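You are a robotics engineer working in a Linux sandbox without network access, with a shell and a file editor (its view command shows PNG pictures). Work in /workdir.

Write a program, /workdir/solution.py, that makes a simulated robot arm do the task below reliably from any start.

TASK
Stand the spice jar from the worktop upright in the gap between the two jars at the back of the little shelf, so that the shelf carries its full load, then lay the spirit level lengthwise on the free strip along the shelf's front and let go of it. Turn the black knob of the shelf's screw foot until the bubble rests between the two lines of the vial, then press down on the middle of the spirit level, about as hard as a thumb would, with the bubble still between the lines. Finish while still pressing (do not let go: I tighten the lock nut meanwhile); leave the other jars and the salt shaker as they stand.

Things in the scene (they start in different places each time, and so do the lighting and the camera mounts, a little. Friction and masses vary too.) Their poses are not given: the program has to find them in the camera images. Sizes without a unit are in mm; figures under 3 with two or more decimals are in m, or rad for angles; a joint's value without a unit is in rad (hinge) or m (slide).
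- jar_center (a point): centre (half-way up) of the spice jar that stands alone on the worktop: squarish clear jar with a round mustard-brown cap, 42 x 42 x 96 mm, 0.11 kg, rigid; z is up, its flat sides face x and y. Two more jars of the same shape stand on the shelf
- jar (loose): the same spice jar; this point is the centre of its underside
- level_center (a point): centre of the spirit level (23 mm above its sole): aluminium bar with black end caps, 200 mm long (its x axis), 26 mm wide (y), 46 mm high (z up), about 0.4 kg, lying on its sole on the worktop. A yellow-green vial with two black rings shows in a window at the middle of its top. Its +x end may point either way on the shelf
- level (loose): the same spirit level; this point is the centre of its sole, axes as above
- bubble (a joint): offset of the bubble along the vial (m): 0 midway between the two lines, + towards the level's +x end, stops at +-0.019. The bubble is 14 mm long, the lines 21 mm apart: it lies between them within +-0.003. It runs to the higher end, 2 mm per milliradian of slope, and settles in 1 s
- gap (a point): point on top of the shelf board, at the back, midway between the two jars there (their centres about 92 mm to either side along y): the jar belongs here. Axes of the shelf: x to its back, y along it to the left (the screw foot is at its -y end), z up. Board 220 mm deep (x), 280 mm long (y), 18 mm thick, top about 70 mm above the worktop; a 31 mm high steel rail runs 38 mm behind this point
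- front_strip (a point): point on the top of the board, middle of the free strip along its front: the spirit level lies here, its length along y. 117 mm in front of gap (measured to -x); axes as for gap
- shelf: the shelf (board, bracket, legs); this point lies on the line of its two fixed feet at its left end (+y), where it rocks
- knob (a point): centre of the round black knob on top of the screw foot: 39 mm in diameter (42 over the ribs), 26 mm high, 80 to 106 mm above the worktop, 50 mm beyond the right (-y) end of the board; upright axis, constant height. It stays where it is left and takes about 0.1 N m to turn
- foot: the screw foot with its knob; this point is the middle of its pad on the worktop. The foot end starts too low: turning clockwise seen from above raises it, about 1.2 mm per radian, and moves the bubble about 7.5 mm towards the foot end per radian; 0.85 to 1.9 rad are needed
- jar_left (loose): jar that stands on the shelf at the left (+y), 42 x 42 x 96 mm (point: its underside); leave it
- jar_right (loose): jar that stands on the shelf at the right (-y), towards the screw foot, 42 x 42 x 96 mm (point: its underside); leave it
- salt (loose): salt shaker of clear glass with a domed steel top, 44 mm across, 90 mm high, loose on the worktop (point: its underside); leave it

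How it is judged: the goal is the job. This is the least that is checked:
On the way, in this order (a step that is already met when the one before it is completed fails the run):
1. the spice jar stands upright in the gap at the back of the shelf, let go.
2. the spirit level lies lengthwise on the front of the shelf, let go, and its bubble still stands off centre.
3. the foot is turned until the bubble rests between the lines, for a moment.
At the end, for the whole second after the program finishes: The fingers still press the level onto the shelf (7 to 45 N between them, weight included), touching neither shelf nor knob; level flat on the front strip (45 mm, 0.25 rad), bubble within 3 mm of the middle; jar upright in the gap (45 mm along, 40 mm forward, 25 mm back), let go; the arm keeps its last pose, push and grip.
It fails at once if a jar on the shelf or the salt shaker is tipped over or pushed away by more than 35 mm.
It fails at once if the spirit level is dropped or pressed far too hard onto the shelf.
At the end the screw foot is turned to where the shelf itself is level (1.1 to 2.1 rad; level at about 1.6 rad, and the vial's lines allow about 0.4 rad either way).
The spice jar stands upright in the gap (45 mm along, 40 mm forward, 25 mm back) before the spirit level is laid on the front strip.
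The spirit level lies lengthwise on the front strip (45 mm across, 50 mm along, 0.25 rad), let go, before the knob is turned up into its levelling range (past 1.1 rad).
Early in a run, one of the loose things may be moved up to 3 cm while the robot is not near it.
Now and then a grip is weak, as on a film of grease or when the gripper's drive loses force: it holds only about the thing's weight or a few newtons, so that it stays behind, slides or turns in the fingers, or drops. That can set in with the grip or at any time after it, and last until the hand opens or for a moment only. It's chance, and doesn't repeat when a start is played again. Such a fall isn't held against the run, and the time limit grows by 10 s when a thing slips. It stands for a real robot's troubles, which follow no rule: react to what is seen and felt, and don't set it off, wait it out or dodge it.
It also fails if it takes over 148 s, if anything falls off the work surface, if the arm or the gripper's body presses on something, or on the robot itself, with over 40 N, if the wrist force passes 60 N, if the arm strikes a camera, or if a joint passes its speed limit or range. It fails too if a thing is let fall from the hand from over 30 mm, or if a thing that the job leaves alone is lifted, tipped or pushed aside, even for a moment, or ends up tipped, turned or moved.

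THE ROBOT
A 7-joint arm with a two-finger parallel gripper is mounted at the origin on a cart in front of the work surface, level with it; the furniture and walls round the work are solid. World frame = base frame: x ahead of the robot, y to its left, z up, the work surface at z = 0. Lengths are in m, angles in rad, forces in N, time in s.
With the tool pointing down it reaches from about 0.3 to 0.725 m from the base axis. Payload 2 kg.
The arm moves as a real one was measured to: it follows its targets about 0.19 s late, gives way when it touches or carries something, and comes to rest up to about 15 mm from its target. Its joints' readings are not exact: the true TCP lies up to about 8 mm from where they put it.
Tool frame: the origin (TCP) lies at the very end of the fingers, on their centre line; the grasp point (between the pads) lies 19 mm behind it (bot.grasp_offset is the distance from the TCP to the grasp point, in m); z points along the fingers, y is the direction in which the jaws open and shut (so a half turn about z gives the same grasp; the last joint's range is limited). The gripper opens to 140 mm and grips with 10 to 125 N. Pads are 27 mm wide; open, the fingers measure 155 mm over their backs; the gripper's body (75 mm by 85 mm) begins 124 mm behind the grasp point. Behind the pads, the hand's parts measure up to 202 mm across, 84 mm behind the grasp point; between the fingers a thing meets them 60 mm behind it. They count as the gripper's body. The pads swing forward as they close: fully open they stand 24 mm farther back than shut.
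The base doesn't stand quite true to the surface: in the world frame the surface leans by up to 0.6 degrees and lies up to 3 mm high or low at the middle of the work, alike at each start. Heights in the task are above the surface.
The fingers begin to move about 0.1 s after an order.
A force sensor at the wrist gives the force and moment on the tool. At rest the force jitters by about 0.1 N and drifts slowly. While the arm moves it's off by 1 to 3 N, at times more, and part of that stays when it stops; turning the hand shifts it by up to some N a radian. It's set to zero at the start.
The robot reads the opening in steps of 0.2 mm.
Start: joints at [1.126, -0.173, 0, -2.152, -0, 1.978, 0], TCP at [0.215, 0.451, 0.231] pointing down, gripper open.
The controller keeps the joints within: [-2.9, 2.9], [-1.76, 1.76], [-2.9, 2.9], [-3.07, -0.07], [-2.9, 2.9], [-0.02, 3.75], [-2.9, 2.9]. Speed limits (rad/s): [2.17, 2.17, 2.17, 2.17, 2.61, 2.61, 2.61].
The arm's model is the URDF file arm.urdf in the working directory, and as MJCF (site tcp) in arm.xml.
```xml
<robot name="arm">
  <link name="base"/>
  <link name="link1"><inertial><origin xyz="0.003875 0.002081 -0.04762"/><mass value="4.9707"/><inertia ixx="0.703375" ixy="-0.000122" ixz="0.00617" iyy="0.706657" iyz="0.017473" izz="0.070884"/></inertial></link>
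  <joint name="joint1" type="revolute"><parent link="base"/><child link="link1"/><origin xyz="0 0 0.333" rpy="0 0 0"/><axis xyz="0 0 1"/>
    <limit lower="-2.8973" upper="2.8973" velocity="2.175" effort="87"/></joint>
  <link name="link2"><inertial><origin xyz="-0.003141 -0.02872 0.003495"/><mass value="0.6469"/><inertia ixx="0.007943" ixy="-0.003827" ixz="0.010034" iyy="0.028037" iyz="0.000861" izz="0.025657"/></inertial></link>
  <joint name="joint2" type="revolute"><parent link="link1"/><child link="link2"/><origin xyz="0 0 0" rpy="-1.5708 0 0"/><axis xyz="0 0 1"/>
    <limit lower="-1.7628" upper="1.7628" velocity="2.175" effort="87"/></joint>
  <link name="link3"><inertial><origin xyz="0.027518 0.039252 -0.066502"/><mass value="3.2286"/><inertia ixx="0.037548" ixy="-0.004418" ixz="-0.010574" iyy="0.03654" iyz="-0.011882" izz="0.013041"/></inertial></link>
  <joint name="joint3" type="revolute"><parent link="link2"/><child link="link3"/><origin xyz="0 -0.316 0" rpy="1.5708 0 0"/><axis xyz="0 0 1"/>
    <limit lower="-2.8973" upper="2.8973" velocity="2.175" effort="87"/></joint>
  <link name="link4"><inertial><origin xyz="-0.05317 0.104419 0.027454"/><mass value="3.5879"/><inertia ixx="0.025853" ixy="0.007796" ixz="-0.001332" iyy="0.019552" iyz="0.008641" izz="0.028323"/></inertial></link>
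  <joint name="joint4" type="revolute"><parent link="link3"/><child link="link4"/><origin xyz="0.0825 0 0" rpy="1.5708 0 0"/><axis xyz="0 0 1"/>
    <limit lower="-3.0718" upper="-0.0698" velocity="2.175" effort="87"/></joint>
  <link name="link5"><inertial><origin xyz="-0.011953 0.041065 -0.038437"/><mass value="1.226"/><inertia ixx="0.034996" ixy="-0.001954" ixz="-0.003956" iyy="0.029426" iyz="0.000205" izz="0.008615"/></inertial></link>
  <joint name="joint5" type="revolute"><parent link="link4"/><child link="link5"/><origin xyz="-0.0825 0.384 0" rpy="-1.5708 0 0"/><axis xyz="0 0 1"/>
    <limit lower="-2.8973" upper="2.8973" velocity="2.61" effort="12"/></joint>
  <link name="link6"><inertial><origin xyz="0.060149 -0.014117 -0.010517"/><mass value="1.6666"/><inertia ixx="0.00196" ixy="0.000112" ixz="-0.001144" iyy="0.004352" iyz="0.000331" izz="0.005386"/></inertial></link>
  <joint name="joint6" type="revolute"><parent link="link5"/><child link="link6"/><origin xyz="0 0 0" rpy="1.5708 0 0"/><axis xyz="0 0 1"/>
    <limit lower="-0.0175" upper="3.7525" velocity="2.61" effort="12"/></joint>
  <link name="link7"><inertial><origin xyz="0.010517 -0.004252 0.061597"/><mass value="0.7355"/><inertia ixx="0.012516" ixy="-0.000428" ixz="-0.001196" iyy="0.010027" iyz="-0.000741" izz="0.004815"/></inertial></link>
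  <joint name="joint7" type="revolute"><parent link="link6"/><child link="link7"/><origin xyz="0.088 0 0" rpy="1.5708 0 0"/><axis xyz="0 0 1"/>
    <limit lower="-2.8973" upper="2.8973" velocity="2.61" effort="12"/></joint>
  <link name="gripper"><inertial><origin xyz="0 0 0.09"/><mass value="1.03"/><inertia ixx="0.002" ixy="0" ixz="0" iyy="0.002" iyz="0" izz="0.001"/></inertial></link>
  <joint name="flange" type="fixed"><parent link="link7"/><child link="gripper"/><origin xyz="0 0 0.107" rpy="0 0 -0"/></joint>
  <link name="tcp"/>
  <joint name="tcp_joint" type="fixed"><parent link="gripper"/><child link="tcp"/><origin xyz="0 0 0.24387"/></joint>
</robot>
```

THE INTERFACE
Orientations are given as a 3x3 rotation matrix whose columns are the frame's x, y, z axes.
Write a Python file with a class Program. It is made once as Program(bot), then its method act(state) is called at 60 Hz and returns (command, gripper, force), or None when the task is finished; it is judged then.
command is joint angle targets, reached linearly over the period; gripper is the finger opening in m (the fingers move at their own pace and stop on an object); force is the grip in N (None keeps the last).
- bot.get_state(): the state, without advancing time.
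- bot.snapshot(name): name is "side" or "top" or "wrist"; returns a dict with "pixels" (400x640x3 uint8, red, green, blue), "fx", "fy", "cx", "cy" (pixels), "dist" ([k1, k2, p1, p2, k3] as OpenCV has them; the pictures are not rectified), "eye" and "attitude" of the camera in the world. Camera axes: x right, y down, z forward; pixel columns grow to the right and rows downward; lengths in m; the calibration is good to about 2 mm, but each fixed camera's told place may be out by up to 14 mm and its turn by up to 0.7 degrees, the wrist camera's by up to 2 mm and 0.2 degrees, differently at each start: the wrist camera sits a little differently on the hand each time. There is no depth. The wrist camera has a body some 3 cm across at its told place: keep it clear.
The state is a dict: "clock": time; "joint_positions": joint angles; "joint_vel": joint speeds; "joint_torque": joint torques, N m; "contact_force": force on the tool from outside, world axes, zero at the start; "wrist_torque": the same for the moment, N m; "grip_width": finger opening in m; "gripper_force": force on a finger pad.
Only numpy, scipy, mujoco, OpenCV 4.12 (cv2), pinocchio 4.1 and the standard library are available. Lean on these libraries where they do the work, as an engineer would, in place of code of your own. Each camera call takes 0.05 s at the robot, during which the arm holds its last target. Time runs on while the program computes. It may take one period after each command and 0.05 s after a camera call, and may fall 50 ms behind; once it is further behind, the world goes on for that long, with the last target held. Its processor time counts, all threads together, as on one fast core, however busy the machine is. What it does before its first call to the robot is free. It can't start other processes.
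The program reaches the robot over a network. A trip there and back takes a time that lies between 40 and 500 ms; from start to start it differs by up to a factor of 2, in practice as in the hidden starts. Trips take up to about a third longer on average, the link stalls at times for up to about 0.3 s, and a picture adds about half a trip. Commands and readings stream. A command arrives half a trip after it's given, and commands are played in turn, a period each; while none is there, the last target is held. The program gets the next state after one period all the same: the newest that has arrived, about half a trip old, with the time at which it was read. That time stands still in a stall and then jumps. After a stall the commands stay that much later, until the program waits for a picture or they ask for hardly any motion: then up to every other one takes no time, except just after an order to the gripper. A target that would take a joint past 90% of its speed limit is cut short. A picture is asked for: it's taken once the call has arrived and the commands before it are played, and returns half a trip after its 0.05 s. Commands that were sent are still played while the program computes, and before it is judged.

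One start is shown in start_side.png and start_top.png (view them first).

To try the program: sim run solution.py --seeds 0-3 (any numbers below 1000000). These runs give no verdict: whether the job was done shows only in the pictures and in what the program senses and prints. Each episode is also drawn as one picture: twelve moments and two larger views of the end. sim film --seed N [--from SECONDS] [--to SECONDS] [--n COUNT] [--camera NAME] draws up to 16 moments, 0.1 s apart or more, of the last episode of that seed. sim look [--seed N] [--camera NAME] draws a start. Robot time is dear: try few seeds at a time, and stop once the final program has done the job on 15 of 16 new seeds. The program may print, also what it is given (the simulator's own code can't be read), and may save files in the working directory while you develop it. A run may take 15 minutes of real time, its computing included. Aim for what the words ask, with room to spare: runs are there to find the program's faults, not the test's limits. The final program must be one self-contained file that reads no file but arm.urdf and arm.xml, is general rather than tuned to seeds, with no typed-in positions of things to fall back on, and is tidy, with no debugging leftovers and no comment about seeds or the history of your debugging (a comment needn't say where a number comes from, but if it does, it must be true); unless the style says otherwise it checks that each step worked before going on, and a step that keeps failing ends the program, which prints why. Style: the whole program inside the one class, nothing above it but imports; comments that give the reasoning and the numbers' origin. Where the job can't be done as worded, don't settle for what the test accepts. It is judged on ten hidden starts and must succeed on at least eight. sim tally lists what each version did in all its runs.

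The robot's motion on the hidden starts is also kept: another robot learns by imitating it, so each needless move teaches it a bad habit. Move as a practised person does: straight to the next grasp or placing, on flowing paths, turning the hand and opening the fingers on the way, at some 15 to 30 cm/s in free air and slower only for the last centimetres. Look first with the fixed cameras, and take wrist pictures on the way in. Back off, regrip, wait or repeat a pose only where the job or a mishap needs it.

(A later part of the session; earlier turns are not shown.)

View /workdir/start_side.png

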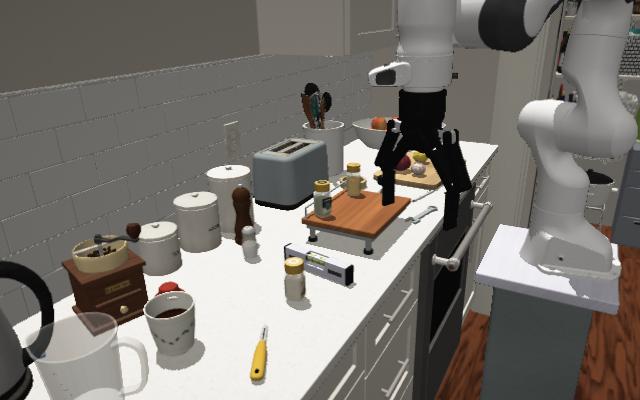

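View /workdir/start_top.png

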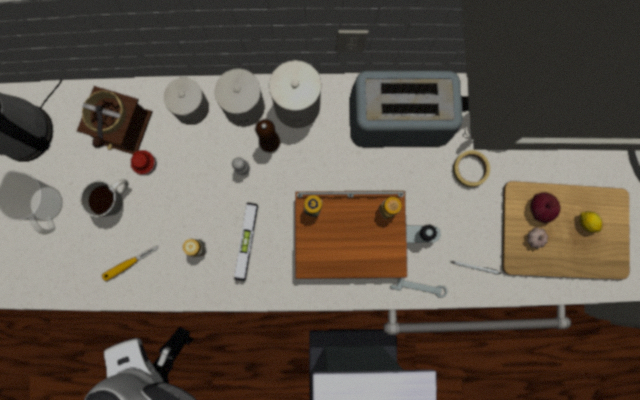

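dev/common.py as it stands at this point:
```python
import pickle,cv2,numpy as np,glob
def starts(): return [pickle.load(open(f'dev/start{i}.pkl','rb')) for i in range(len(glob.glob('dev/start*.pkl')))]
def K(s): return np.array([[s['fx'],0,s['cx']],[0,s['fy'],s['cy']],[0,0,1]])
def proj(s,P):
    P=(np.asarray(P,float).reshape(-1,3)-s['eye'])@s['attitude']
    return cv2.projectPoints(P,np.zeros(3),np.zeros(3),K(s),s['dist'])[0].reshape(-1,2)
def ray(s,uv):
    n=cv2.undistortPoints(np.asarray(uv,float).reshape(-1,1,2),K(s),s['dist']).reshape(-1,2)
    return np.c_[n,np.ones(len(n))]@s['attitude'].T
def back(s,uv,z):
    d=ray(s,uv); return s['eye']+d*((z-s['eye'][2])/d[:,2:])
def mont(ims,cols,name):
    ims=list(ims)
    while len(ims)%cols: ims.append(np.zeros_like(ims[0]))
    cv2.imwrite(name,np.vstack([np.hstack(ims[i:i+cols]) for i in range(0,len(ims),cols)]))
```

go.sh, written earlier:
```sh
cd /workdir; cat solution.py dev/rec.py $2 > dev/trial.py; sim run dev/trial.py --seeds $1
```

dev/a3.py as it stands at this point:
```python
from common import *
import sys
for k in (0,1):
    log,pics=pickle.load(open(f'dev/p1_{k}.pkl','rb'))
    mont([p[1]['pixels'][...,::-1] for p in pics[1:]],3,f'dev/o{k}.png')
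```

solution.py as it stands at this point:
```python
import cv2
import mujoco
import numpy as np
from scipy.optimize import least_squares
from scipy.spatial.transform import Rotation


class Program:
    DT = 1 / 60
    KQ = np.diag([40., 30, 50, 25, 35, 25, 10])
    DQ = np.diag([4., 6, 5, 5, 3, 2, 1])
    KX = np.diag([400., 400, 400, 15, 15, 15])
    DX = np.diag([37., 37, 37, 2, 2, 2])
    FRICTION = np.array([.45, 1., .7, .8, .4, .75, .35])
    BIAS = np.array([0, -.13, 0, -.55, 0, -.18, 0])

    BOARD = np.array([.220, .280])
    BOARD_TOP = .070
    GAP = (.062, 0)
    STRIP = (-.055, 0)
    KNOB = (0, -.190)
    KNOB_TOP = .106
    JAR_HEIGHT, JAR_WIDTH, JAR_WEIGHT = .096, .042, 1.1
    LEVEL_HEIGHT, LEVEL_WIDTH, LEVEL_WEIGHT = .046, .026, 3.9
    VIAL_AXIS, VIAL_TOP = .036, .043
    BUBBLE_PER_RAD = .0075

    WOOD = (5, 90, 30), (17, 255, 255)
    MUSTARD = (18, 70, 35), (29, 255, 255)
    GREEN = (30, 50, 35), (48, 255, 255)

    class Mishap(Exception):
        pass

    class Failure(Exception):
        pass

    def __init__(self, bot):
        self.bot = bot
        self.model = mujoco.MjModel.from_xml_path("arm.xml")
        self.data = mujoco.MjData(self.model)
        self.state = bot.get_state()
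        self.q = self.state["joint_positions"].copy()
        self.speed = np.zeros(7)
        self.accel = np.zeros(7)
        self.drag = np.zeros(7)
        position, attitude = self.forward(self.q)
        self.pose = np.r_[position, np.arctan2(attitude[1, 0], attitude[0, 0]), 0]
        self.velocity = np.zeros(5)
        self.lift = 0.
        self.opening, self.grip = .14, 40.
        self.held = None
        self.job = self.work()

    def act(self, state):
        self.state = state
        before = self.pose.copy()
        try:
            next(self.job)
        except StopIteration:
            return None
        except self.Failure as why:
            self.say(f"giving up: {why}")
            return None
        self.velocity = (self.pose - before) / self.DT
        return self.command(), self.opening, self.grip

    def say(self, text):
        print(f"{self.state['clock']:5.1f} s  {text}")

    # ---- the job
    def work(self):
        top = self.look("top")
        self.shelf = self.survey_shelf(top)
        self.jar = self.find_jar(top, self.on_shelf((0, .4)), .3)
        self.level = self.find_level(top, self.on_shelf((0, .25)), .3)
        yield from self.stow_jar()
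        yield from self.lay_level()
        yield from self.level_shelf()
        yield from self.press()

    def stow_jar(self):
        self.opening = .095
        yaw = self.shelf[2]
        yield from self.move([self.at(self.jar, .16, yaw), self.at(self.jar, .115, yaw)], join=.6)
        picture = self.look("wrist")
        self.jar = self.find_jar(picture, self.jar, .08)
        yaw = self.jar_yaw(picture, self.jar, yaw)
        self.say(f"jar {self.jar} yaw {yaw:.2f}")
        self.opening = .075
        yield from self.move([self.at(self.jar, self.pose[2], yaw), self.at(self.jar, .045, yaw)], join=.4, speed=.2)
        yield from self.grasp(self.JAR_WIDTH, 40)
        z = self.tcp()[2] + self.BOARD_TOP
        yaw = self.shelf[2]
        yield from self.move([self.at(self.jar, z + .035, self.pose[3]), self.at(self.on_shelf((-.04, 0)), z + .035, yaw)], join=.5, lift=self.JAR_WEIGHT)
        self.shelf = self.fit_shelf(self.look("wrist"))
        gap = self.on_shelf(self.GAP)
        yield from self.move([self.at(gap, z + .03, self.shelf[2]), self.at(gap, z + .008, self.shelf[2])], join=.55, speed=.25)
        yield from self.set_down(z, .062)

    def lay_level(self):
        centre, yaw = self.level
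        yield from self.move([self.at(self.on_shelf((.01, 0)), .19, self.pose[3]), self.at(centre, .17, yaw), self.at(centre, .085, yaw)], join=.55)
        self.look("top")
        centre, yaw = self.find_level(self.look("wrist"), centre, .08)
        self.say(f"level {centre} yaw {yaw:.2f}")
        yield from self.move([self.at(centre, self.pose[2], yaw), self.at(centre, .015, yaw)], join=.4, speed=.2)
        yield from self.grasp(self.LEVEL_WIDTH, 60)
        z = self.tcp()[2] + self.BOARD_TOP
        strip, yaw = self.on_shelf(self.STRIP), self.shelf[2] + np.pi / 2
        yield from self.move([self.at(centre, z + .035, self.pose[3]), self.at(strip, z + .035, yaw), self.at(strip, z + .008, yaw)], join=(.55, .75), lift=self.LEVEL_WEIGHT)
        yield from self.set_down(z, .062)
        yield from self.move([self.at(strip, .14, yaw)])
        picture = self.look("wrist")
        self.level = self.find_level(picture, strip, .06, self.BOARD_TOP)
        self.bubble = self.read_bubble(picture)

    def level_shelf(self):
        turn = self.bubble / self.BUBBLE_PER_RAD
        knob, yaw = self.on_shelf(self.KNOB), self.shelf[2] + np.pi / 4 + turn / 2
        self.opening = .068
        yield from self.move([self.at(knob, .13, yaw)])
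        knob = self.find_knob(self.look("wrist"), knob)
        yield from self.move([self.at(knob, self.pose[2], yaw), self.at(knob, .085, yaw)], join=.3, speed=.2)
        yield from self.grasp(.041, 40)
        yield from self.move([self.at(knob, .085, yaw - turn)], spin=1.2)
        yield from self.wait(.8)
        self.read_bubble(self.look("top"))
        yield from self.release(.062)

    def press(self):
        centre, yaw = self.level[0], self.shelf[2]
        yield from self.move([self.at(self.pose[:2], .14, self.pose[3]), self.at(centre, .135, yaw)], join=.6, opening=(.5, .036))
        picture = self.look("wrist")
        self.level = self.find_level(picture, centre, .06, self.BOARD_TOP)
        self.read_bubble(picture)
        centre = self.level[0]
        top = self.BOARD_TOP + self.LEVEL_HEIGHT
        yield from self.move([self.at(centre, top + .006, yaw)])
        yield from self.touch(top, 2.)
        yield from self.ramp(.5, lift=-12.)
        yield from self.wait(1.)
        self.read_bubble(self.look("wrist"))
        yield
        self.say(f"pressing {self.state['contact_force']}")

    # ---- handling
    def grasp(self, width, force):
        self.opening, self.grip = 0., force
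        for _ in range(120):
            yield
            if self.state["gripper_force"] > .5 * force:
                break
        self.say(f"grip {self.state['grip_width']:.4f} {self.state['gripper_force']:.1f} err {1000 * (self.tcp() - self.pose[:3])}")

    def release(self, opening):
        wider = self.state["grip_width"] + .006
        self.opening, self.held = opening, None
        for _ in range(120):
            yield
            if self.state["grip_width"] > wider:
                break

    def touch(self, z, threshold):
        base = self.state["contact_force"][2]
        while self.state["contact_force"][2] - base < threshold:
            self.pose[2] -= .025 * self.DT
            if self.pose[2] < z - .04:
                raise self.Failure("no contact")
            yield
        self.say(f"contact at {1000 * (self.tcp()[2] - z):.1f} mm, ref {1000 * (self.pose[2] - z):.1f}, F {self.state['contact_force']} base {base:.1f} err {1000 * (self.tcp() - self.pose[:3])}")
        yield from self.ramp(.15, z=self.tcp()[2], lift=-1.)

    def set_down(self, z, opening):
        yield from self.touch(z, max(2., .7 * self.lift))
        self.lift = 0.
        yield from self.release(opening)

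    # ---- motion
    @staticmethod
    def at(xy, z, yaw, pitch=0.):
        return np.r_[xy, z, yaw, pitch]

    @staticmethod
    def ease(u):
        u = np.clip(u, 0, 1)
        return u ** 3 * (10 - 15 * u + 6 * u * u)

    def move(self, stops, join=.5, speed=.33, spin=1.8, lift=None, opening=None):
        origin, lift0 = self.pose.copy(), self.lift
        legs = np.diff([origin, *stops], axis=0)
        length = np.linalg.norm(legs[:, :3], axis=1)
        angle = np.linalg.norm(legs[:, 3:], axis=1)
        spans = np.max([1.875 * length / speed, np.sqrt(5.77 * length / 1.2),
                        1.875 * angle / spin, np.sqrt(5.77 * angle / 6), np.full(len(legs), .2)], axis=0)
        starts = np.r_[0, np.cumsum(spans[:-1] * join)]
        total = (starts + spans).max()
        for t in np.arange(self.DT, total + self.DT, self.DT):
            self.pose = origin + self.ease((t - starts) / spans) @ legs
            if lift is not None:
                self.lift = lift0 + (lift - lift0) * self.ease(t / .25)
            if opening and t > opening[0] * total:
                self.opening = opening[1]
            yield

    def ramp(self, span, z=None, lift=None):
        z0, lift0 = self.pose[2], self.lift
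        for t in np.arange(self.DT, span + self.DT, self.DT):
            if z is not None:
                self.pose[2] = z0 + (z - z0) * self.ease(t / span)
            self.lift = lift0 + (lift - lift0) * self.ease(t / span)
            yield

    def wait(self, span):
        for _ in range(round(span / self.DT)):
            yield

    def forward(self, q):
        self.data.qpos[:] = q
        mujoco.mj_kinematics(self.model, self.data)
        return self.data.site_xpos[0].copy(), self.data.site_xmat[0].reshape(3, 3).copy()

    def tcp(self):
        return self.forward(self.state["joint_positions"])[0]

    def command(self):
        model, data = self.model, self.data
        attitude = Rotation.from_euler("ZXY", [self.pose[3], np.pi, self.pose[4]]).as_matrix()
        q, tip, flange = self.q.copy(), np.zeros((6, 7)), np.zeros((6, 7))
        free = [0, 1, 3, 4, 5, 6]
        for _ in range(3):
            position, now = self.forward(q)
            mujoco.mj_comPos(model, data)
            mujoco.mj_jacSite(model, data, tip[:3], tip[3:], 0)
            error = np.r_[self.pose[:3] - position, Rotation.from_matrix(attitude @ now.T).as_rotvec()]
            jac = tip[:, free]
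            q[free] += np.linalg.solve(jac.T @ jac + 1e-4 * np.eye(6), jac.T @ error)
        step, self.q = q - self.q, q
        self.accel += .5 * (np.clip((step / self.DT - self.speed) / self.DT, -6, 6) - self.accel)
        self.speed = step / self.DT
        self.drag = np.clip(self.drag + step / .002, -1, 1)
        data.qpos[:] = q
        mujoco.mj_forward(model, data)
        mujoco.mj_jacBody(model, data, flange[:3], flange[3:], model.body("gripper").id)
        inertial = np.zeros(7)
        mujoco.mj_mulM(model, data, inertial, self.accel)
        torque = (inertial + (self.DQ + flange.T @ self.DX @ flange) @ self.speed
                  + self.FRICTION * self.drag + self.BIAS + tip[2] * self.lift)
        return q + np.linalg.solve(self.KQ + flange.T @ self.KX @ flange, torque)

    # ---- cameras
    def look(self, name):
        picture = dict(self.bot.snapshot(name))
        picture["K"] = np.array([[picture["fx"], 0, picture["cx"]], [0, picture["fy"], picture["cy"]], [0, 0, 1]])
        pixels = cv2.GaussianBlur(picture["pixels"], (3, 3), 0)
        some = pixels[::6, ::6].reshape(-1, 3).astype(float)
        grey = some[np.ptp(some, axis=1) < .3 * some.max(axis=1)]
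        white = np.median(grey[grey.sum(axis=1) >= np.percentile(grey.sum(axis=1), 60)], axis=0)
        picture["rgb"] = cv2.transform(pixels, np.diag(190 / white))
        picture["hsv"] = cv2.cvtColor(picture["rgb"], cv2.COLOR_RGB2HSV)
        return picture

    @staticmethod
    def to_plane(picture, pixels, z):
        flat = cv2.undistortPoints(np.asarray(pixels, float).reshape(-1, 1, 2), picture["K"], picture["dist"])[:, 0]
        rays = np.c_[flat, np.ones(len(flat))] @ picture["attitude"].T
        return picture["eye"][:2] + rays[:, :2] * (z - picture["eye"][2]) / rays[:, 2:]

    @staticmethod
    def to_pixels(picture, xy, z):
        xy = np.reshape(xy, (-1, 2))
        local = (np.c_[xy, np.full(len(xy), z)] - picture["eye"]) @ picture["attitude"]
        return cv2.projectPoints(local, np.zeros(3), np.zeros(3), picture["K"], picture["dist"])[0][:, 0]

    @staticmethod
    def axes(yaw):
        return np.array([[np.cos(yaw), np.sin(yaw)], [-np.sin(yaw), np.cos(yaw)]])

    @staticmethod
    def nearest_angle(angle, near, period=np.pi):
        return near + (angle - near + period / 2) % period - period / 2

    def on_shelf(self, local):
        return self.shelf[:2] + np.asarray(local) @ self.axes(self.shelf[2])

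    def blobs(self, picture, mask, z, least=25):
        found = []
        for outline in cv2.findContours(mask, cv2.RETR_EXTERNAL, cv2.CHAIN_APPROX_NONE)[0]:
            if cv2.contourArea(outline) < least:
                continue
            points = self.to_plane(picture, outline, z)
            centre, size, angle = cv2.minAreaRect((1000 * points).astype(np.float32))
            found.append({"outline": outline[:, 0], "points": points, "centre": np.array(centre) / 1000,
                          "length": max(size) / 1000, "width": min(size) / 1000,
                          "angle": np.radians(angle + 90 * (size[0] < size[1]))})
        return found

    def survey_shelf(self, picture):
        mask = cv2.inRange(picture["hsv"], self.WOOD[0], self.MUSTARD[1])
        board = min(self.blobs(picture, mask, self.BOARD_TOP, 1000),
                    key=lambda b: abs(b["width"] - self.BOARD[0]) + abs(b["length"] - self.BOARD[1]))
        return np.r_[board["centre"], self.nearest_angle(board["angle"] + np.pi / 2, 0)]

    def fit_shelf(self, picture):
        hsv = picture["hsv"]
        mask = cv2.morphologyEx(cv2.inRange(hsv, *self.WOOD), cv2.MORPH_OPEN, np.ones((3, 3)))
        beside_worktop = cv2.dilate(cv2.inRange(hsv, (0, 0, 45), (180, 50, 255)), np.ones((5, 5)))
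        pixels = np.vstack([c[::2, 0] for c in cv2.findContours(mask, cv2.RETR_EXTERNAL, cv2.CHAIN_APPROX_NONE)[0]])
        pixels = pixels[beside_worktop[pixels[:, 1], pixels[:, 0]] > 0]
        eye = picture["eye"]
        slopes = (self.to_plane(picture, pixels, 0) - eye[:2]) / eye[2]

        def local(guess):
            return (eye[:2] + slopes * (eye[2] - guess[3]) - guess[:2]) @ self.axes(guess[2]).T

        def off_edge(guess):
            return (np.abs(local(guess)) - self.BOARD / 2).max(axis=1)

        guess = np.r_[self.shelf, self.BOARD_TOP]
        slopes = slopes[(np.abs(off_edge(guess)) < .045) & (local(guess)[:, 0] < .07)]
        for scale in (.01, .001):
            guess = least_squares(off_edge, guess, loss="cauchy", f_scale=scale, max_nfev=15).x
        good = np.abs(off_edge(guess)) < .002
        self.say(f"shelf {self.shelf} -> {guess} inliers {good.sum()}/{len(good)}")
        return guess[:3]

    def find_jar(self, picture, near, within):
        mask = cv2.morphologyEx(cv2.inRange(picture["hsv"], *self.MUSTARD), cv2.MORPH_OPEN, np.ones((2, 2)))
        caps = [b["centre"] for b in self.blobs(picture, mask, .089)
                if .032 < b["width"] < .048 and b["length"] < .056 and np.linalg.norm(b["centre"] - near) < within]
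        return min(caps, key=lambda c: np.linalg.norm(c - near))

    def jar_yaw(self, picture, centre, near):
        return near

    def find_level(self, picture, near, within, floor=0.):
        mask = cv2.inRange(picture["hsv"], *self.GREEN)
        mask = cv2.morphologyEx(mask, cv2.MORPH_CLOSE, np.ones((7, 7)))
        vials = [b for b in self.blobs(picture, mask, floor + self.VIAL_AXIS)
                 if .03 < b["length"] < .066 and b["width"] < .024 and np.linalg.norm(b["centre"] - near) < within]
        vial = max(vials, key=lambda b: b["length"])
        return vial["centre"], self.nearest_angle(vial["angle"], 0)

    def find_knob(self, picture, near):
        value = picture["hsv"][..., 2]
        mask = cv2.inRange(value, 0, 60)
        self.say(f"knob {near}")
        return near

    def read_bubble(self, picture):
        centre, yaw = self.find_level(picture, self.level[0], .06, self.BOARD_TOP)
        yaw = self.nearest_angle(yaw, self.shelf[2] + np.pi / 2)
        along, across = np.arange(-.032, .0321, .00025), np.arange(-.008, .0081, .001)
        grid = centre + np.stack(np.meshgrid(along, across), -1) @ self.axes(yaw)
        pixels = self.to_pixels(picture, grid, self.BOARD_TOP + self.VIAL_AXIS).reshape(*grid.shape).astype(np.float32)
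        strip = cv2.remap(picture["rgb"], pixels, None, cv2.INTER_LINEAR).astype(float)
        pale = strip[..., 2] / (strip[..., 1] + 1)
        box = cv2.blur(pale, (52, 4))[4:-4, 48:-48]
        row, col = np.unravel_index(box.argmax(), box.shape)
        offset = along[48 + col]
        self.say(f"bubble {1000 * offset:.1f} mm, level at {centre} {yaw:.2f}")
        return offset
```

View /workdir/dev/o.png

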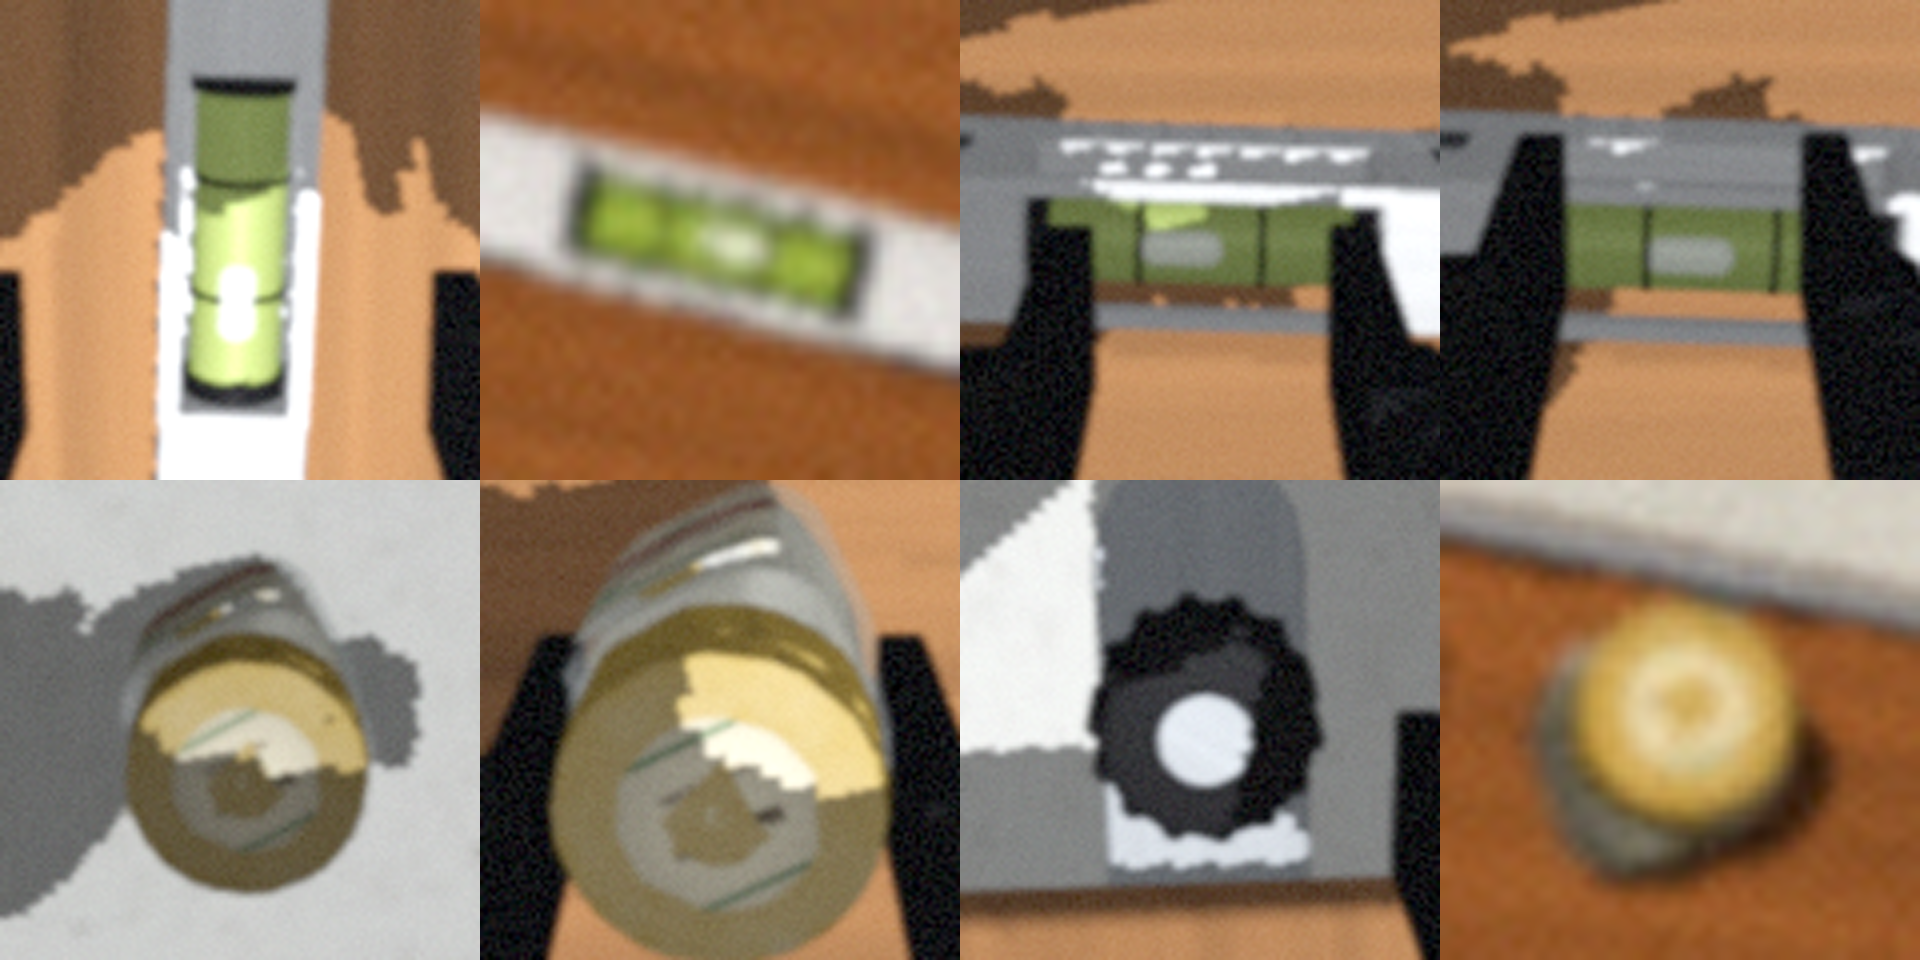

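```bash
cd /workdir; cat > dev/edit1.py <<'E'
s=open('solution.py').read()
a=s.index('    def jar_yaw'); b=s.index('    def find_level')
s=s[:a]+'''    def plan_view(self, picture, centre, z, half, step=.0005):
        count = 2 * round(half / step) + 1
        grid_to_world = np.array([[step, 0, centre[0] - half], [0, step, centre[1] - half], [0, 0, z]])
        grid_to_world[:, 2] -= picture["eye"]
        maps = cv2.initUndistortRectifyMap(picture["K"], picture["dist"], np.linalg.inv(picture["attitude"].T @ grid_to_world),
                                           np.eye(3), (count, count), cv2.CV_32FC1)
        x, y = np.meshgrid(*[np.linspace(-half, half, count)] * 2)
        return cv2.remap(picture["rgb"], *maps, cv2.INTER_LINEAR).astype(np.float32), x, y

    def jar_yaw(self, picture, centre, near, floor=0.):
        view, x, y = self.plan_view(picture, centre, floor + self.JAR_HEIGHT, .02)
        green = cv2.GaussianBlur((view[..., 1] - view[..., 0]) / (view[..., 1] + view[..., 0] + 1), (0, 0), 1)
        label = np.hypot(x, y) < .015
        green = np.maximum(green, np.percentile(green[label], 88))
        slope = (cv2.Sobel(green, -1, 1, 0) + 1j * cv2.Sobel(green, -1, 0, 1))[label]
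        mean = (slope ** 2).sum() / ((abs(slope) ** 2).sum() + 1e-9)
        self.say(f"jar yaw {np.angle(mean) / 2:.2f} coherence {abs(mean):.2f}")
        return self.nearest_angle(np.angle(mean) / 2, near, np.pi / 2) if abs(mean) > .3 else near

'''+s[b:]
a=s.index('    def find_knob')
s=s[:a]+'''    def find_knob(self, picture, near, top):
        view, x, y = self.plan_view(picture, near, top, .04)
        radius = np.hypot(x, y)[44:-44, 44:-44]
        match = cv2.matchTemplate(np.log(view.mean(axis=2) + 20), (radius < .008).astype(np.float32),
                                  cv2.TM_CCOEFF_NORMED, mask=(radius < .018).astype(np.float32))
        _, best, _, (col, row) = cv2.minMaxLoc(np.nan_to_num(match, posinf=0))
        offset = np.array([x[0, col + 36], y[row + 36, 0]])
        self.say(f"knob off by {1000 * offset} match {best:.2f}")
        return near + offset

    def read_vial(self, picture, near, floor, by_rings=True):
        centre, yaw = self.find_level(picture, near, .06, floor)
        yaw = self.nearest_angle(yaw, self.shelf[2] + np.pi / 2)
        if not by_rings or picture["name"] == "x":
            pass
        step = .00025
        along, across = np.arange(-160, 161) * step, np.arange(-6, 7) * .001
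        grid = np.stack(np.meshgrid(along, across), -1)
        height = floor + self.VIAL_AXIS + np.sqrt(self.VIAL_RADIUS ** 2 - grid[..., 1] ** 2)
        pixels = self.to_pixels(picture, np.dstack([centre + grid @ self.axes(yaw), height]))
        strip = cv2.remap(picture["rgb"], pixels.reshape(grid.shape).astype(np.float32), None, cv2.INTER_LINEAR).astype(np.float32)
        green = np.clip((strip[..., 1] - strip[..., 2]) / (strip[..., 1] + 20), 0, 1)
        if by_rings:
            dips = cv2.morphologyEx(np.log(strip[..., 1] + 10), cv2.MORPH_BLACKHAT, np.ones((1, 15)))
            dips = cv2.GaussianBlur(dips.mean(axis=0)[None], (0, 0), 2)[0]
            marks = np.sqrt(np.roll(dips, 42) * np.roll(dips, -42))
        else:
            edge = np.gradient(cv2.GaussianBlur(green[2:-2].mean(axis=0)[None], (0, 0), 6)[0])
            marks = np.roll(edge, 110) - np.roll(edge, -110)
        middle = np.argmax(np.where(abs(along) < .008, marks, -1))
        inside = cv2.blur(green, (48, 3))
        flank = cv2.blur(green, (8, 3))
        spot = ((np.roll(flank, 33, axis=1) + np.roll(flank, -33, axis=1)) / 2 - inside)[2:-2].max(axis=0)
        bubble = np.argmax(np.where(abs(along - along[middle]) < .02, spot, -1))
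        offset = along[bubble] - along[middle]
        self.dbg = strip
        self.say(f"bubble {1000 * offset:.1f} mm spot {spot[bubble]:.2f} marks {marks[middle]:.3f} mid {1000 * along[middle]:.1f} level at {centre} {yaw:.2f}")
        return centre + along[middle] * self.axes(yaw)[0], yaw, offset
'''.replace('''        if not by_rings or picture["name"] == "x":
            pass
''','')
a=s.index('    @staticmethod\n    def to_pixels'); b=s.index('    @staticmethod\n    def axes')
s=s[:a]+'''    @staticmethod
    def to_pixels(picture, points):
        local = (np.reshape(points, (-1, 3)) - picture["eye"]) @ picture["attitude"]
        return cv2.projectPoints(local, np.zeros(3), np.zeros(3), picture["K"], picture["dist"])[0][:, 0]

'''+s[b:]
s=s.replace("VIAL_AXIS, VIAL_TOP = .036, .043","VIAL_AXIS, VIAL_RADIUS = .035, .008")
open('solution.py','w').write(s)
E
python3 dev/edit1.py
cat > dev/off.py <<'E'
from common import *
import sys; sys.path.insert(0,'.')
from solution import Program
np.set_printoptions(precision=4,suppress=True,linewidth=200)
class Bot:
    def get_state(s): return {'clock':0,'joint_positions':np.array([1.126,-.173,0,-2.152,0,1.978,0]),'contact_force':np.zeros(3)}
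    def snapshot(s,n): return s.p
bot=Bot(); P=Program(bot)
def pic(p,n='wrist'): bot.p=p; return P.look(n)
def run(k): return pickle.load(open(f'dev/r{k}.pkl','rb'))
E
cat > dev/a8.py <<'E'
from off import *
import time
log,pics=run(0); P.shelf=pics[-1][3]; ims=[]
for i,r in((5,1),(7,0),(8,1),(9,1),(5,0)):
    t=time.process_time();P.read_vial(pic(pics[i][1]),P.on_shelf(P.STRIP),.064,r); print(time.process_time()-t); ims.append(cv2.resize(P.dbg[...,::-1].astype(np.uint8),None,fx=3,fy=12))
mont(ims,1,'dev/o.png')
P.find_knob(pic(pics[6][1]),P.on_shelf(P.KNOB),.1)
p=pic(pics[1][1]);j=P.find_jar(p,np.array([.48,.45]),.1);P.jar_yaw(p,j,0)
for k in(0,1):
    l,ps=pickle.load(open(f'dev/p1_{k}.pkl','rb'))
    for i in (1,2):
        p=pic(ps[i][1]);j=P.find_jar(p,np.array([.5,.45]),.1);P.jar_yaw(p,j,0)
    P.shelf=P.survey_shelf(pic(ps[0][1])); P.shelf=P.fit_shelf(pic(ps[6][1]))
    for i in (7,8,11): P.find_knob(pic(ps[i][1]),P.on_shelf(P.KNOB),.103)
E
python3 dev/a8.py
```

View /workdir/dev/o.png

```text
  0.0 s  bubble 11.3 mm spot 0.23 marks 0.141 mid -2.5 level at [0.4737 0.047 ] 1.33
0.008831356999999929
  0.0 s  bubble -3.5 mm spot 0.20 marks 0.041 mid 0.8 level at [0.478  0.0473] 1.33
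0.005669355999999959
  0.0 s  bubble -3.3 mm spot 0.24 marks 0.174 mid 0.2 level at [0.4775 0.0396] 1.34
0.005478212000000093
  0.0 s  bubble -3.5 mm spot 0.25 marks 0.193 mid 4.8 level at [0.4763 0.036 ] 1.38
0.005421125999999998
  0.0 s  bubble 11.0 mm spot 0.23 marks 0.040 mid -2.3 level at [0.4737 0.047 ] 1.33
0.005400925999999973
  0.0 s  knob off by [-3.  8.] match 0.83
  0.0 s  jar yaw 0.27 coherence 0.84
  0.0 s  jar yaw 0.28 coherence 0.76
  0.0 s  jar yaw 0.27 coherence 0.79
  0.0 s  shelf [ 0.5278  0.0487 -0.2069] -> [ 0.5286  0.0344 -0.2031  0.0624] inliers 313/327
  0.0 s  knob off by [-3.  6.] match 0.77
  0.0 s  knob off by [-3.5  9.5] match 0.83
  0.0 s  knob off by [-2.5  4. ] match 0.87
  0.0 s  jar yaw -0.07 coherence 0.76
  0.0 s  jar yaw -0.05 coherence 0.80
  0.0 s  shelf [ 0.5274  0.0842 -0.1363] -> [ 0.5334  0.0707 -0.1362  0.0611] inliers 308/312
  0.0 s  knob off by [-2.   2.5] match 0.89
  0.0 s  knob off by [-1.  5.] match 0.90
  0.0 s  knob off by [-2.5  4. ] match 0.77
```

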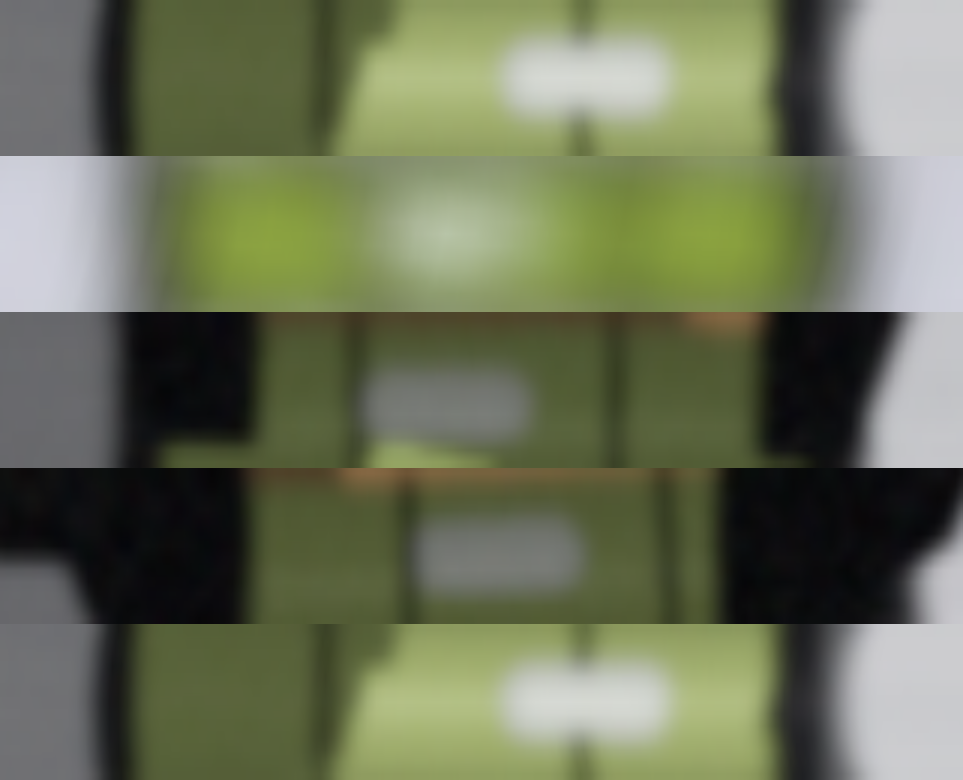

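```bash
cd /workdir; cat > dev/edit2.py <<'E'
s=open('solution.py').read()
a=s.index('    # ---- the job'); b=s.index('    def wait(self')
s=s[:a]+'''    # ---- the job
    def work(self):
        top = self.look("top")
        self.shelf = self.survey_shelf(top)
        self.jar = self.find_jar(top, self.on_shelf((0, .4)), .3)
        self.level = self.find_level(top, self.on_shelf((0, .25)), .3)
        yield from self.stow_jar()
        yield from self.lay_level()
        yield from self.level_shelf()
        yield from self.press()

    def stow_jar(self):
        self.opening = .095
        yield from self.move([self.at(self.jar, .16, 0), self.at(self.jar, .112, 0)], join=.6)
        picture = self.look("wrist")
        self.jar = self.find_jar(picture, self.jar, .08)
        yaw = self.jar_yaw(picture, self.jar, 0)
        self.say(f"jar {self.jar} yaw {yaw:.2f}")
        self.opening = .08
        yield from self.reach(self.jar, .045, yaw)
        yield from self.grasp(self.JAR_WIDTH, 40)
        z = self.tcp()[2] + self.BOARD_TOP
        yaw = self.shelf[2]
        yield from self.move([self.at(self.jar, z + .035, self.pose[3]), self.at(self.on_shelf((-.04, 0)), z + .035, yaw)], join=.5, lift=self.JAR_WEIGHT)
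        self.fit_shelf(self.look("wrist"))
        gap = self.on_shelf(self.GAP)
        yield from self.move([self.at(gap, z + .03, self.shelf[2]), self.at(gap, z + .01, self.shelf[2])], join=.6, speed=.25, creep=True)
        yield from self.set_down(z, .062)

    def lay_level(self):
        centre, yaw = self.level
        yield from self.move([self.at(self.on_shelf((.01, 0)), .19, self.pose[3]), self.at(centre, .17, yaw), self.at(centre, .075, yaw)], join=.55, opening=(.4, .08))
        self.look("top")
        centre, yaw = self.find_level(self.look("wrist"), centre, .08)
        self.say(f"level {centre} yaw {yaw:.2f}")
        self.opening = .07
        yield from self.reach(centre, .015, yaw)
        yield from self.grasp(self.LEVEL_WIDTH, 60)
        z = self.tcp()[2] + self.BOARD_TOP
        strip, yaw = self.on_shelf(self.STRIP), self.shelf[2] + np.pi / 2
        yield from self.move([self.at(centre, z + .035, self.pose[3]), self.at(strip, z + .035, yaw), self.at(strip, z + .01, yaw)], join=(.55, .75), lift=self.LEVEL_WEIGHT, creep=True)
        yield from self.set_down(z, .062)
        yield from self.move([self.at(strip, self.board + .07, yaw)])
        *self.level, self.bubble = self.read_vial(self.look("wrist"), strip, self.board)
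        yield from self.wait(.5)
        *self.level, self.bubble = self.read_vial(self.look("wrist"), strip, self.board)

    def level_shelf(self):
        turn = self.bubble / self.BUBBLE_PER_RAD
        top = self.board + self.KNOB_TOP - self.BOARD_TOP
        knob, yaw = self.on_shelf(self.KNOB), self.shelf[2] + np.pi / 4 + turn / 2
        self.opening = .068
        yield from self.move([self.at(knob, top + .025, yaw)])
        knob = self.find_knob(self.look("wrist"), knob, top)
        yield from self.reach(knob, top - .02, yaw)
        yield from self.grasp(.039, 30)
        yield from self.move([self.at(knob, top - .02, yaw - turn)], spin=1.3)
        yield from self.wait(.8)
        self.say(f"turned {turn:.2f} F {self.state['contact_force']}")
        self.read_vial(self.look("top"), self.level[0], self.board, False)
        yield from self.release(.062)

    def press(self):
        centre, yaw = self.level[0], self.shelf[2]
        top = self.board + self.LEVEL_HEIGHT
        yield from self.move([self.at(self.pose[:2], top + .028, self.pose[3]), self.at(centre, top + .025, yaw)], join=.6, opening=(.5, .036))
        centre, _, bubble = self.read_vial(self.look("wrist"), centre, self.board)
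        yield from self.move([self.at(centre, top + .01, yaw)], creep=True)
        yield from self.touch(top, 0)
        yield from self.ramp(.5, -12.)
        yield from self.wait(.8)
        self.read_vial(self.look("wrist"), centre, self.board)
        self.say(f"pressing {self.state['contact_force']} err {1000 * (self.tcp() - self.pose[:3])}")

    # ---- handling
    def reach(self, xy, z, yaw):
        yield from self.move([self.at(xy, self.pose[2], yaw), self.at(xy, z, yaw)], join=.4, speed=.15)

    def grasp(self, width, force):
        self.opening, self.grip = 0., force
        for _ in range(120):
            yield
            if self.state["gripper_force"] > .8 * force:
                break
        self.held = width
        self.say(f"grip {self.state['grip_width']:.4f} {self.state['gripper_force']:.1f} err {1000 * (self.tcp() - self.pose[:3])}")

    def release(self, opening):
        self.opening, self.held = opening, None
        yield from self.wait(.25)

    def watch(self):
        if self.held and self.state["grip_width"] < self.held - .008:
            self.say("LOST")
            self.held = None
            yield from self.wait(1)
            self.look("wrist"), self.look("top"), self.look("side")
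            raise self.Failure("lost")

    def touch(self, z, weight):
        felt = 0
        while felt < 3:
            self.pose[2] -= self.CREEP * self.DT
            if self.pose[2] < z - .04:
                raise self.Failure("no contact")
            yield
            yield from self.watch()
            push = self.state["contact_force"][2] - self.tare[2] + .7 * weight
            felt = felt + 1 if push > (2 if self.tcp()[2] < z + .008 else 8) else 0
        self.say(f"contact at {1000 * (self.tcp()[2] - z):.1f} mm, ref {1000 * (self.pose[2] - z):.1f}, F {self.state['contact_force']} err {1000 * (self.tcp() - self.pose[:3])}")
        self.pose[2] = self.tcp()[2]
        self.q, self.speed, self.lift = self.inverse(), np.zeros(7), -2.

    def set_down(self, z, opening):
        yield from self.touch(z, self.lift)
        yield from self.ramp(.1, 0)
        yield from self.release(opening)

    # ---- motion
    @staticmethod
    def at(xy, z, yaw, pitch=0.):
        return np.r_[xy, z, yaw, pitch]

    @staticmethod
    def ease(u):
        u = np.clip(u, 0, 1)
        return u ** 3 * (10 - 15 * u + 6 * u * u)

    def move(self, stops, join=.5, speed=.32, spin=1.5, lift=None, opening=None, creep=False):
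        origin, lift0 = self.pose.copy(), self.lift
        legs = np.diff([origin, *stops], axis=0)
        length = np.linalg.norm(legs[:, :3], axis=1)
        angle = np.linalg.norm(legs[:, 3:], axis=1)
        spans = np.max([1.875 * length / speed, np.sqrt(5.77 * length / .9),
                        1.875 * angle / spin, np.sqrt(5.77 * angle / 5), np.full(len(legs), .2)], axis=0)
        starts = np.r_[0, np.cumsum(spans[:-1] * join)]
        total = (starts + spans).max()
        for t in np.arange(self.DT, total + self.DT, self.DT):
            self.pose = origin + self.ease((t - starts) / spans) @ legs
            if creep:
                self.pose[2] -= self.CREEP * max(0, t - total + .25) ** 2 / .5
            if lift is not None:
                self.lift = lift0 + (lift - lift0) * self.ease(t / .25)
            if opening and t > opening[0] * total:
                self.opening = opening[1]
            yield
            yield from self.watch()

    def ramp(self, span, lift):
        start = self.lift
        for t in np.arange(self.DT, span + self.DT, self.DT):
            self.lift = start + (lift - start) * self.ease(t / span)
            yield

'''+s[b:]
a=s.index('    def command'); b=s.index('        step, self.q = q')
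s=s[:a]+'''    def inverse(self):
        attitude = Rotation.from_euler("ZXY", [self.pose[3], np.pi, self.pose[4]]).as_matrix()
        q, jac = self.q.copy(), np.zeros((6, 7))
        for _ in range(3):
            position, now = self.forward(q)
            mujoco.mj_comPos(self.model, self.data)
            mujoco.mj_jacSite(self.model, self.data, jac[:3], jac[3:], 0)
            jac[:, 2] = 0
            error = np.r_[self.pose[:3] - position, Rotation.from_matrix(attitude @ now.T).as_rotvec()]
            q += jac.T @ np.linalg.solve(jac @ jac.T + 1e-4 * np.eye(6), error)
        return q

    def command(self):
        model, data = self.model, self.data
        q, tip, flange = self.inverse(), np.zeros((3, 7)), np.zeros((6, 7))
'''+s[b:]
s=s.replace('''        mujoco.mj_jacBody(''','''        mujoco.mj_jacSite(model, data, tip, None, 0)
        mujoco.mj_jacBody(''')
s=s.replace("        return guess[:3]\n","        self.shelf, self.board = guess[:3], guess[3] + .004\n")
s=s.replace('''        picture["K"] =''','''        self.state = self.bot.get_state()
        if self.held is None and self.lift == 0:
            self.tare = self.state["contact_force"].copy()
        picture["K"] =''')
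s=s.replace("    BUBBLE_PER_RAD","    CREEP = .02\n    BUBBLE_PER_RAD")
open('solution.py','w').write(s)
E
python3 dev/edit2.py; sh dev/go.sh 1-4
```

```text
seed 1: ran (20.04 s)
  peaks (forces smoothed over 0.04 s; joint_speed as a share of its limit): {'wrist_N': 6.65, 'joint_speed': 0.38}
  printed:
      2.8 s  jar yaw -0.30 coherence 0.71
      2.8 s  jar [0.5267 0.4341] yaw -0.30
      4.6 s  grip 0.0403 40.7 err [ 1.0185 -2.9964  0.7122]
      7.6 s  shelf [0.5049 0.1099 0.0477] -> [0.5248 0.0802 0.0417 0.064 ] inliers 283/289
      9.5 s  contact at -2.2 mm, ref -12.5, F [-2.5908 -0.2191  2.0034] err [ 0.0412 -0.733  10.2759]
     13.2 s  level [0.4734 0.3249] yaw 0.17
     14.9 s  grip 0.0241 58.7 err [ 1.0705 -0.354   0.9451]
     15.7 s  LOST
     18.5 s  giving up: lost
    saved 1
seed 2: ran (31.97 s)
  peaks (forces smoothed over 0.04 s; joint_speed as a share of its limit): {'wrist_N': 15.66, 'joint_speed': 0.78}
  printed:
      2.6 s  jar yaw 0.34 coherence 0.80
      2.6 s  jar [0.5198 0.4388] yaw 0.34
      4.3 s  grip 0.0403 40.7 err [ 0.8926 -2.1827  0.8286]
      7.4 s  shelf [ 0.5172  0.0519 -0.1799] -> [ 0.5142  0.0395 -0.1832  0.0635] inliers 359/359
      9.2 s  contact at -2.8 mm, ref -10.6, F [-2.5721 -0.7378  2.1085] err [-0.0754 -0.6274  7.8051]
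     12.7 s  level [0.4939 0.3629] yaw -0.08
     14.2 s  grip 0.0241 58.7 err [ 0.4799 -0.7949  0.8653]
     17.3 s  contact at -1.7 mm, ref -9.2, F [-1.0117  0.4384 -0.3691] err [-0.2293  0.0646  7.498 ]
     18.7 s  bubble 10.8 mm spot 0.23 marks 0.149 mid -2.3 level at [0.4595 0.0475] 1.39
     19.7 s  bubble 9.8 mm spot 0.24 marks 0.146 mid -2.0 level at [0.4597 0.0473] 1.39
     21.3 s  knob off by [-3.5  7. ] match 0.88
     22.5 s  grip 0.0371 30.3 err [ 0.2243 -0.2905 -1.4818]
     25.2 s  turned 1.30 F [-0.1262 -3.3212 -1.3505]
     25.6 s  bubble 0.2 mm spot 0.20 marks 0.042 mid 0.2 level at [0.4685 0.0516] 1.40
     27.8 s  bubble 0.5 mm spot 0.27 marks 0.067 mid -0.5 level at [0.4623 0.0422] 1.39
     28.8 s  contact at 2.1 mm, ref -5.8, F [-1.9342 -0.3208  2.7506] err [0.2851 0.7192 7.8845]
     30.5 s  bubble 0.0 mm spot 0.28 marks 0.214 mid -0.5 level at [0.4624 0.0432] 1.39
     30.5 s  pressing [-3.1279 -0.2971 15.4889] err [-0.0717  0.6749 -0.3487]
    saved 2
seed 3: ran (37.59 s)
  peaks (forces smoothed over 0.04 s; joint_speed as a share of its limit): {'wrist_N': 17.0, 'joint_speed': 0.78}
  printed:
      3.1 s  jar yaw -0.16 coherence 0.82
      3.1 s  jar [0.5141 0.4465] yaw -0.16
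      4.9 s  grip 0.0403 40.6 err [ 0.7977 -2.6662  0.7041]
      8.6 s  shelf [ 0.4993  0.0336 -0.0467] -> [ 0.5058  0.0357 -0.0532  0.0632] inliers 346/346
     10.6 s  contact at -2.9 mm, ref -15.7, F [-1.2565 -0.3917  2.143 ] err [ 0.0628 -0.5952 12.7954]
     14.7 s  level [0.506  0.3211] yaw 0.16
     16.4 s  grip 0.0241 59.1 err [ 0.5808 -0.936   0.5751]
     19.5 s  contact at 3.4 mm, ref -10.4, F [-1.217   0.8231 -0.8333] err [-0.1081  0.3755 13.8465]
     21.2 s  bubble 14.2 mm spot 0.25 marks 0.178 mid -2.0 level at [0.4512 0.0381] 1.52
     22.5 s  bubble 13.8 mm spot 0.25 marks 0.179 mid -2.0 level at [0.451  0.0381] 1.52
     24.5 s  knob off by [-3.5  5.5] match 0.91
     25.9 s  grip 0.0371 30.5 err [ 0.2187  0.2726 -1.4848]
     29.4 s  turned 1.83 F [ 0.5686 -2.2638 -1.5904]
     30.2 s  bubble 0.2 mm spot 0.17 marks 0.037 mid 0.8 level at [0.4502 0.0285] 1.56
     32.7 s  bubble 0.2 mm spot 0.24 marks 0.198 mid 0.0 level at [0.4534 0.0338] 1.52
     33.9 s  contact at 2.3 mm, ref -10.6, F [-1.9741 -0.2675  3.1742] err [ 0.4404  0.39   12.8109]
     36.0 s  bubble 0.2 mm spot 0.26 marks 0.215 mid 1.5 level at [0.453  0.0331] 1.52
     36.0 s  pressing [-3.4571 -0.6351 16.565 ] err [ 0.1582  0.3515 -0.3402]
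    saved 3
seed 4: ran (36.59 s)
  peaks (forces smoothed over 0.04 s; joint_speed as a share of its limit): {'wrist_N': 15.86, 'joint_speed': 0.76}
  printed:
      3.1 s  jar yaw 0.36 coherence 0.82
      3.1 s  jar [0.5251 0.4527] yaw 0.36
      5.1 s  grip 0.0401 39.4 err [ 0.5349 -2.5497  2.3097]
      8.6 s  shelf [ 0.5211  0.0696 -0.1897] -> [ 0.5397  0.0529 -0.1818  0.0623] inliers 321/321
     10.6 s  contact at -2.8 mm, ref -15.2, F [-1.5727  1.206   3.3287] err [-0.2394 -0.7852 12.4405]
     14.7 s  level [0.5042 0.3298] yaw -0.01
     16.4 s  grip 0.0241 59.1 err [ 0.6938 -0.6207  0.6838]
     19.6 s  contact at -1.4 mm, ref -13.5, F [-0.7693  0.2736 -0.0627] err [-0.0967  0.1285 12.1092]
     21.3 s  bubble 9.8 mm spot 0.25 marks 0.160 mid -2.3 level at [0.486  0.0607] 1.39
     22.6 s  bubble 9.5 mm spot 0.25 marks 0.157 mid -2.0 level at [0.4862 0.0605] 1.40
     24.6 s  knob off by [-2.5  4.5] match 0.93
     25.9 s  grip 0.0373 29.6 err [-0.5111 -0.174  -1.3963]
     28.6 s  turned 1.27 F [-4.5522  2.5081  4.6734]
     29.4 s  bubble 0.2 mm spot 0.19 marks 0.038 mid 0.8 level at [0.473  0.0697] 1.37
     31.9 s  bubble 0.0 mm spot 0.25 marks 0.195 mid 0.5 level at [0.4861 0.0564] 1.39
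     33.0 s  contact at 3.5 mm, ref -8.6, F [-1.6028  0.7508  3.198 ] err [ 0.2074  0.0642 12.0969]
     35.1 s  bubble 0.5 mm spot 0.25 marks 0.217 mid 1.5 level at [0.4861 0.0558] 1.39
     35.1 s  pressing [-2.8177  0.6163 15.6795] err [-0.0752  0.0135 -0.3449]
    saved 4
seed 1 drawn, picture: /workdir/pics/film_19_1.png
seed 2 drawn, picture: /workdir/pics/film_19_2.png
seed 3 drawn, picture: /workdir/pics/film_19_3.png
seed 4 drawn, picture: /workdir/pics/film_19_4.png
4 run
```

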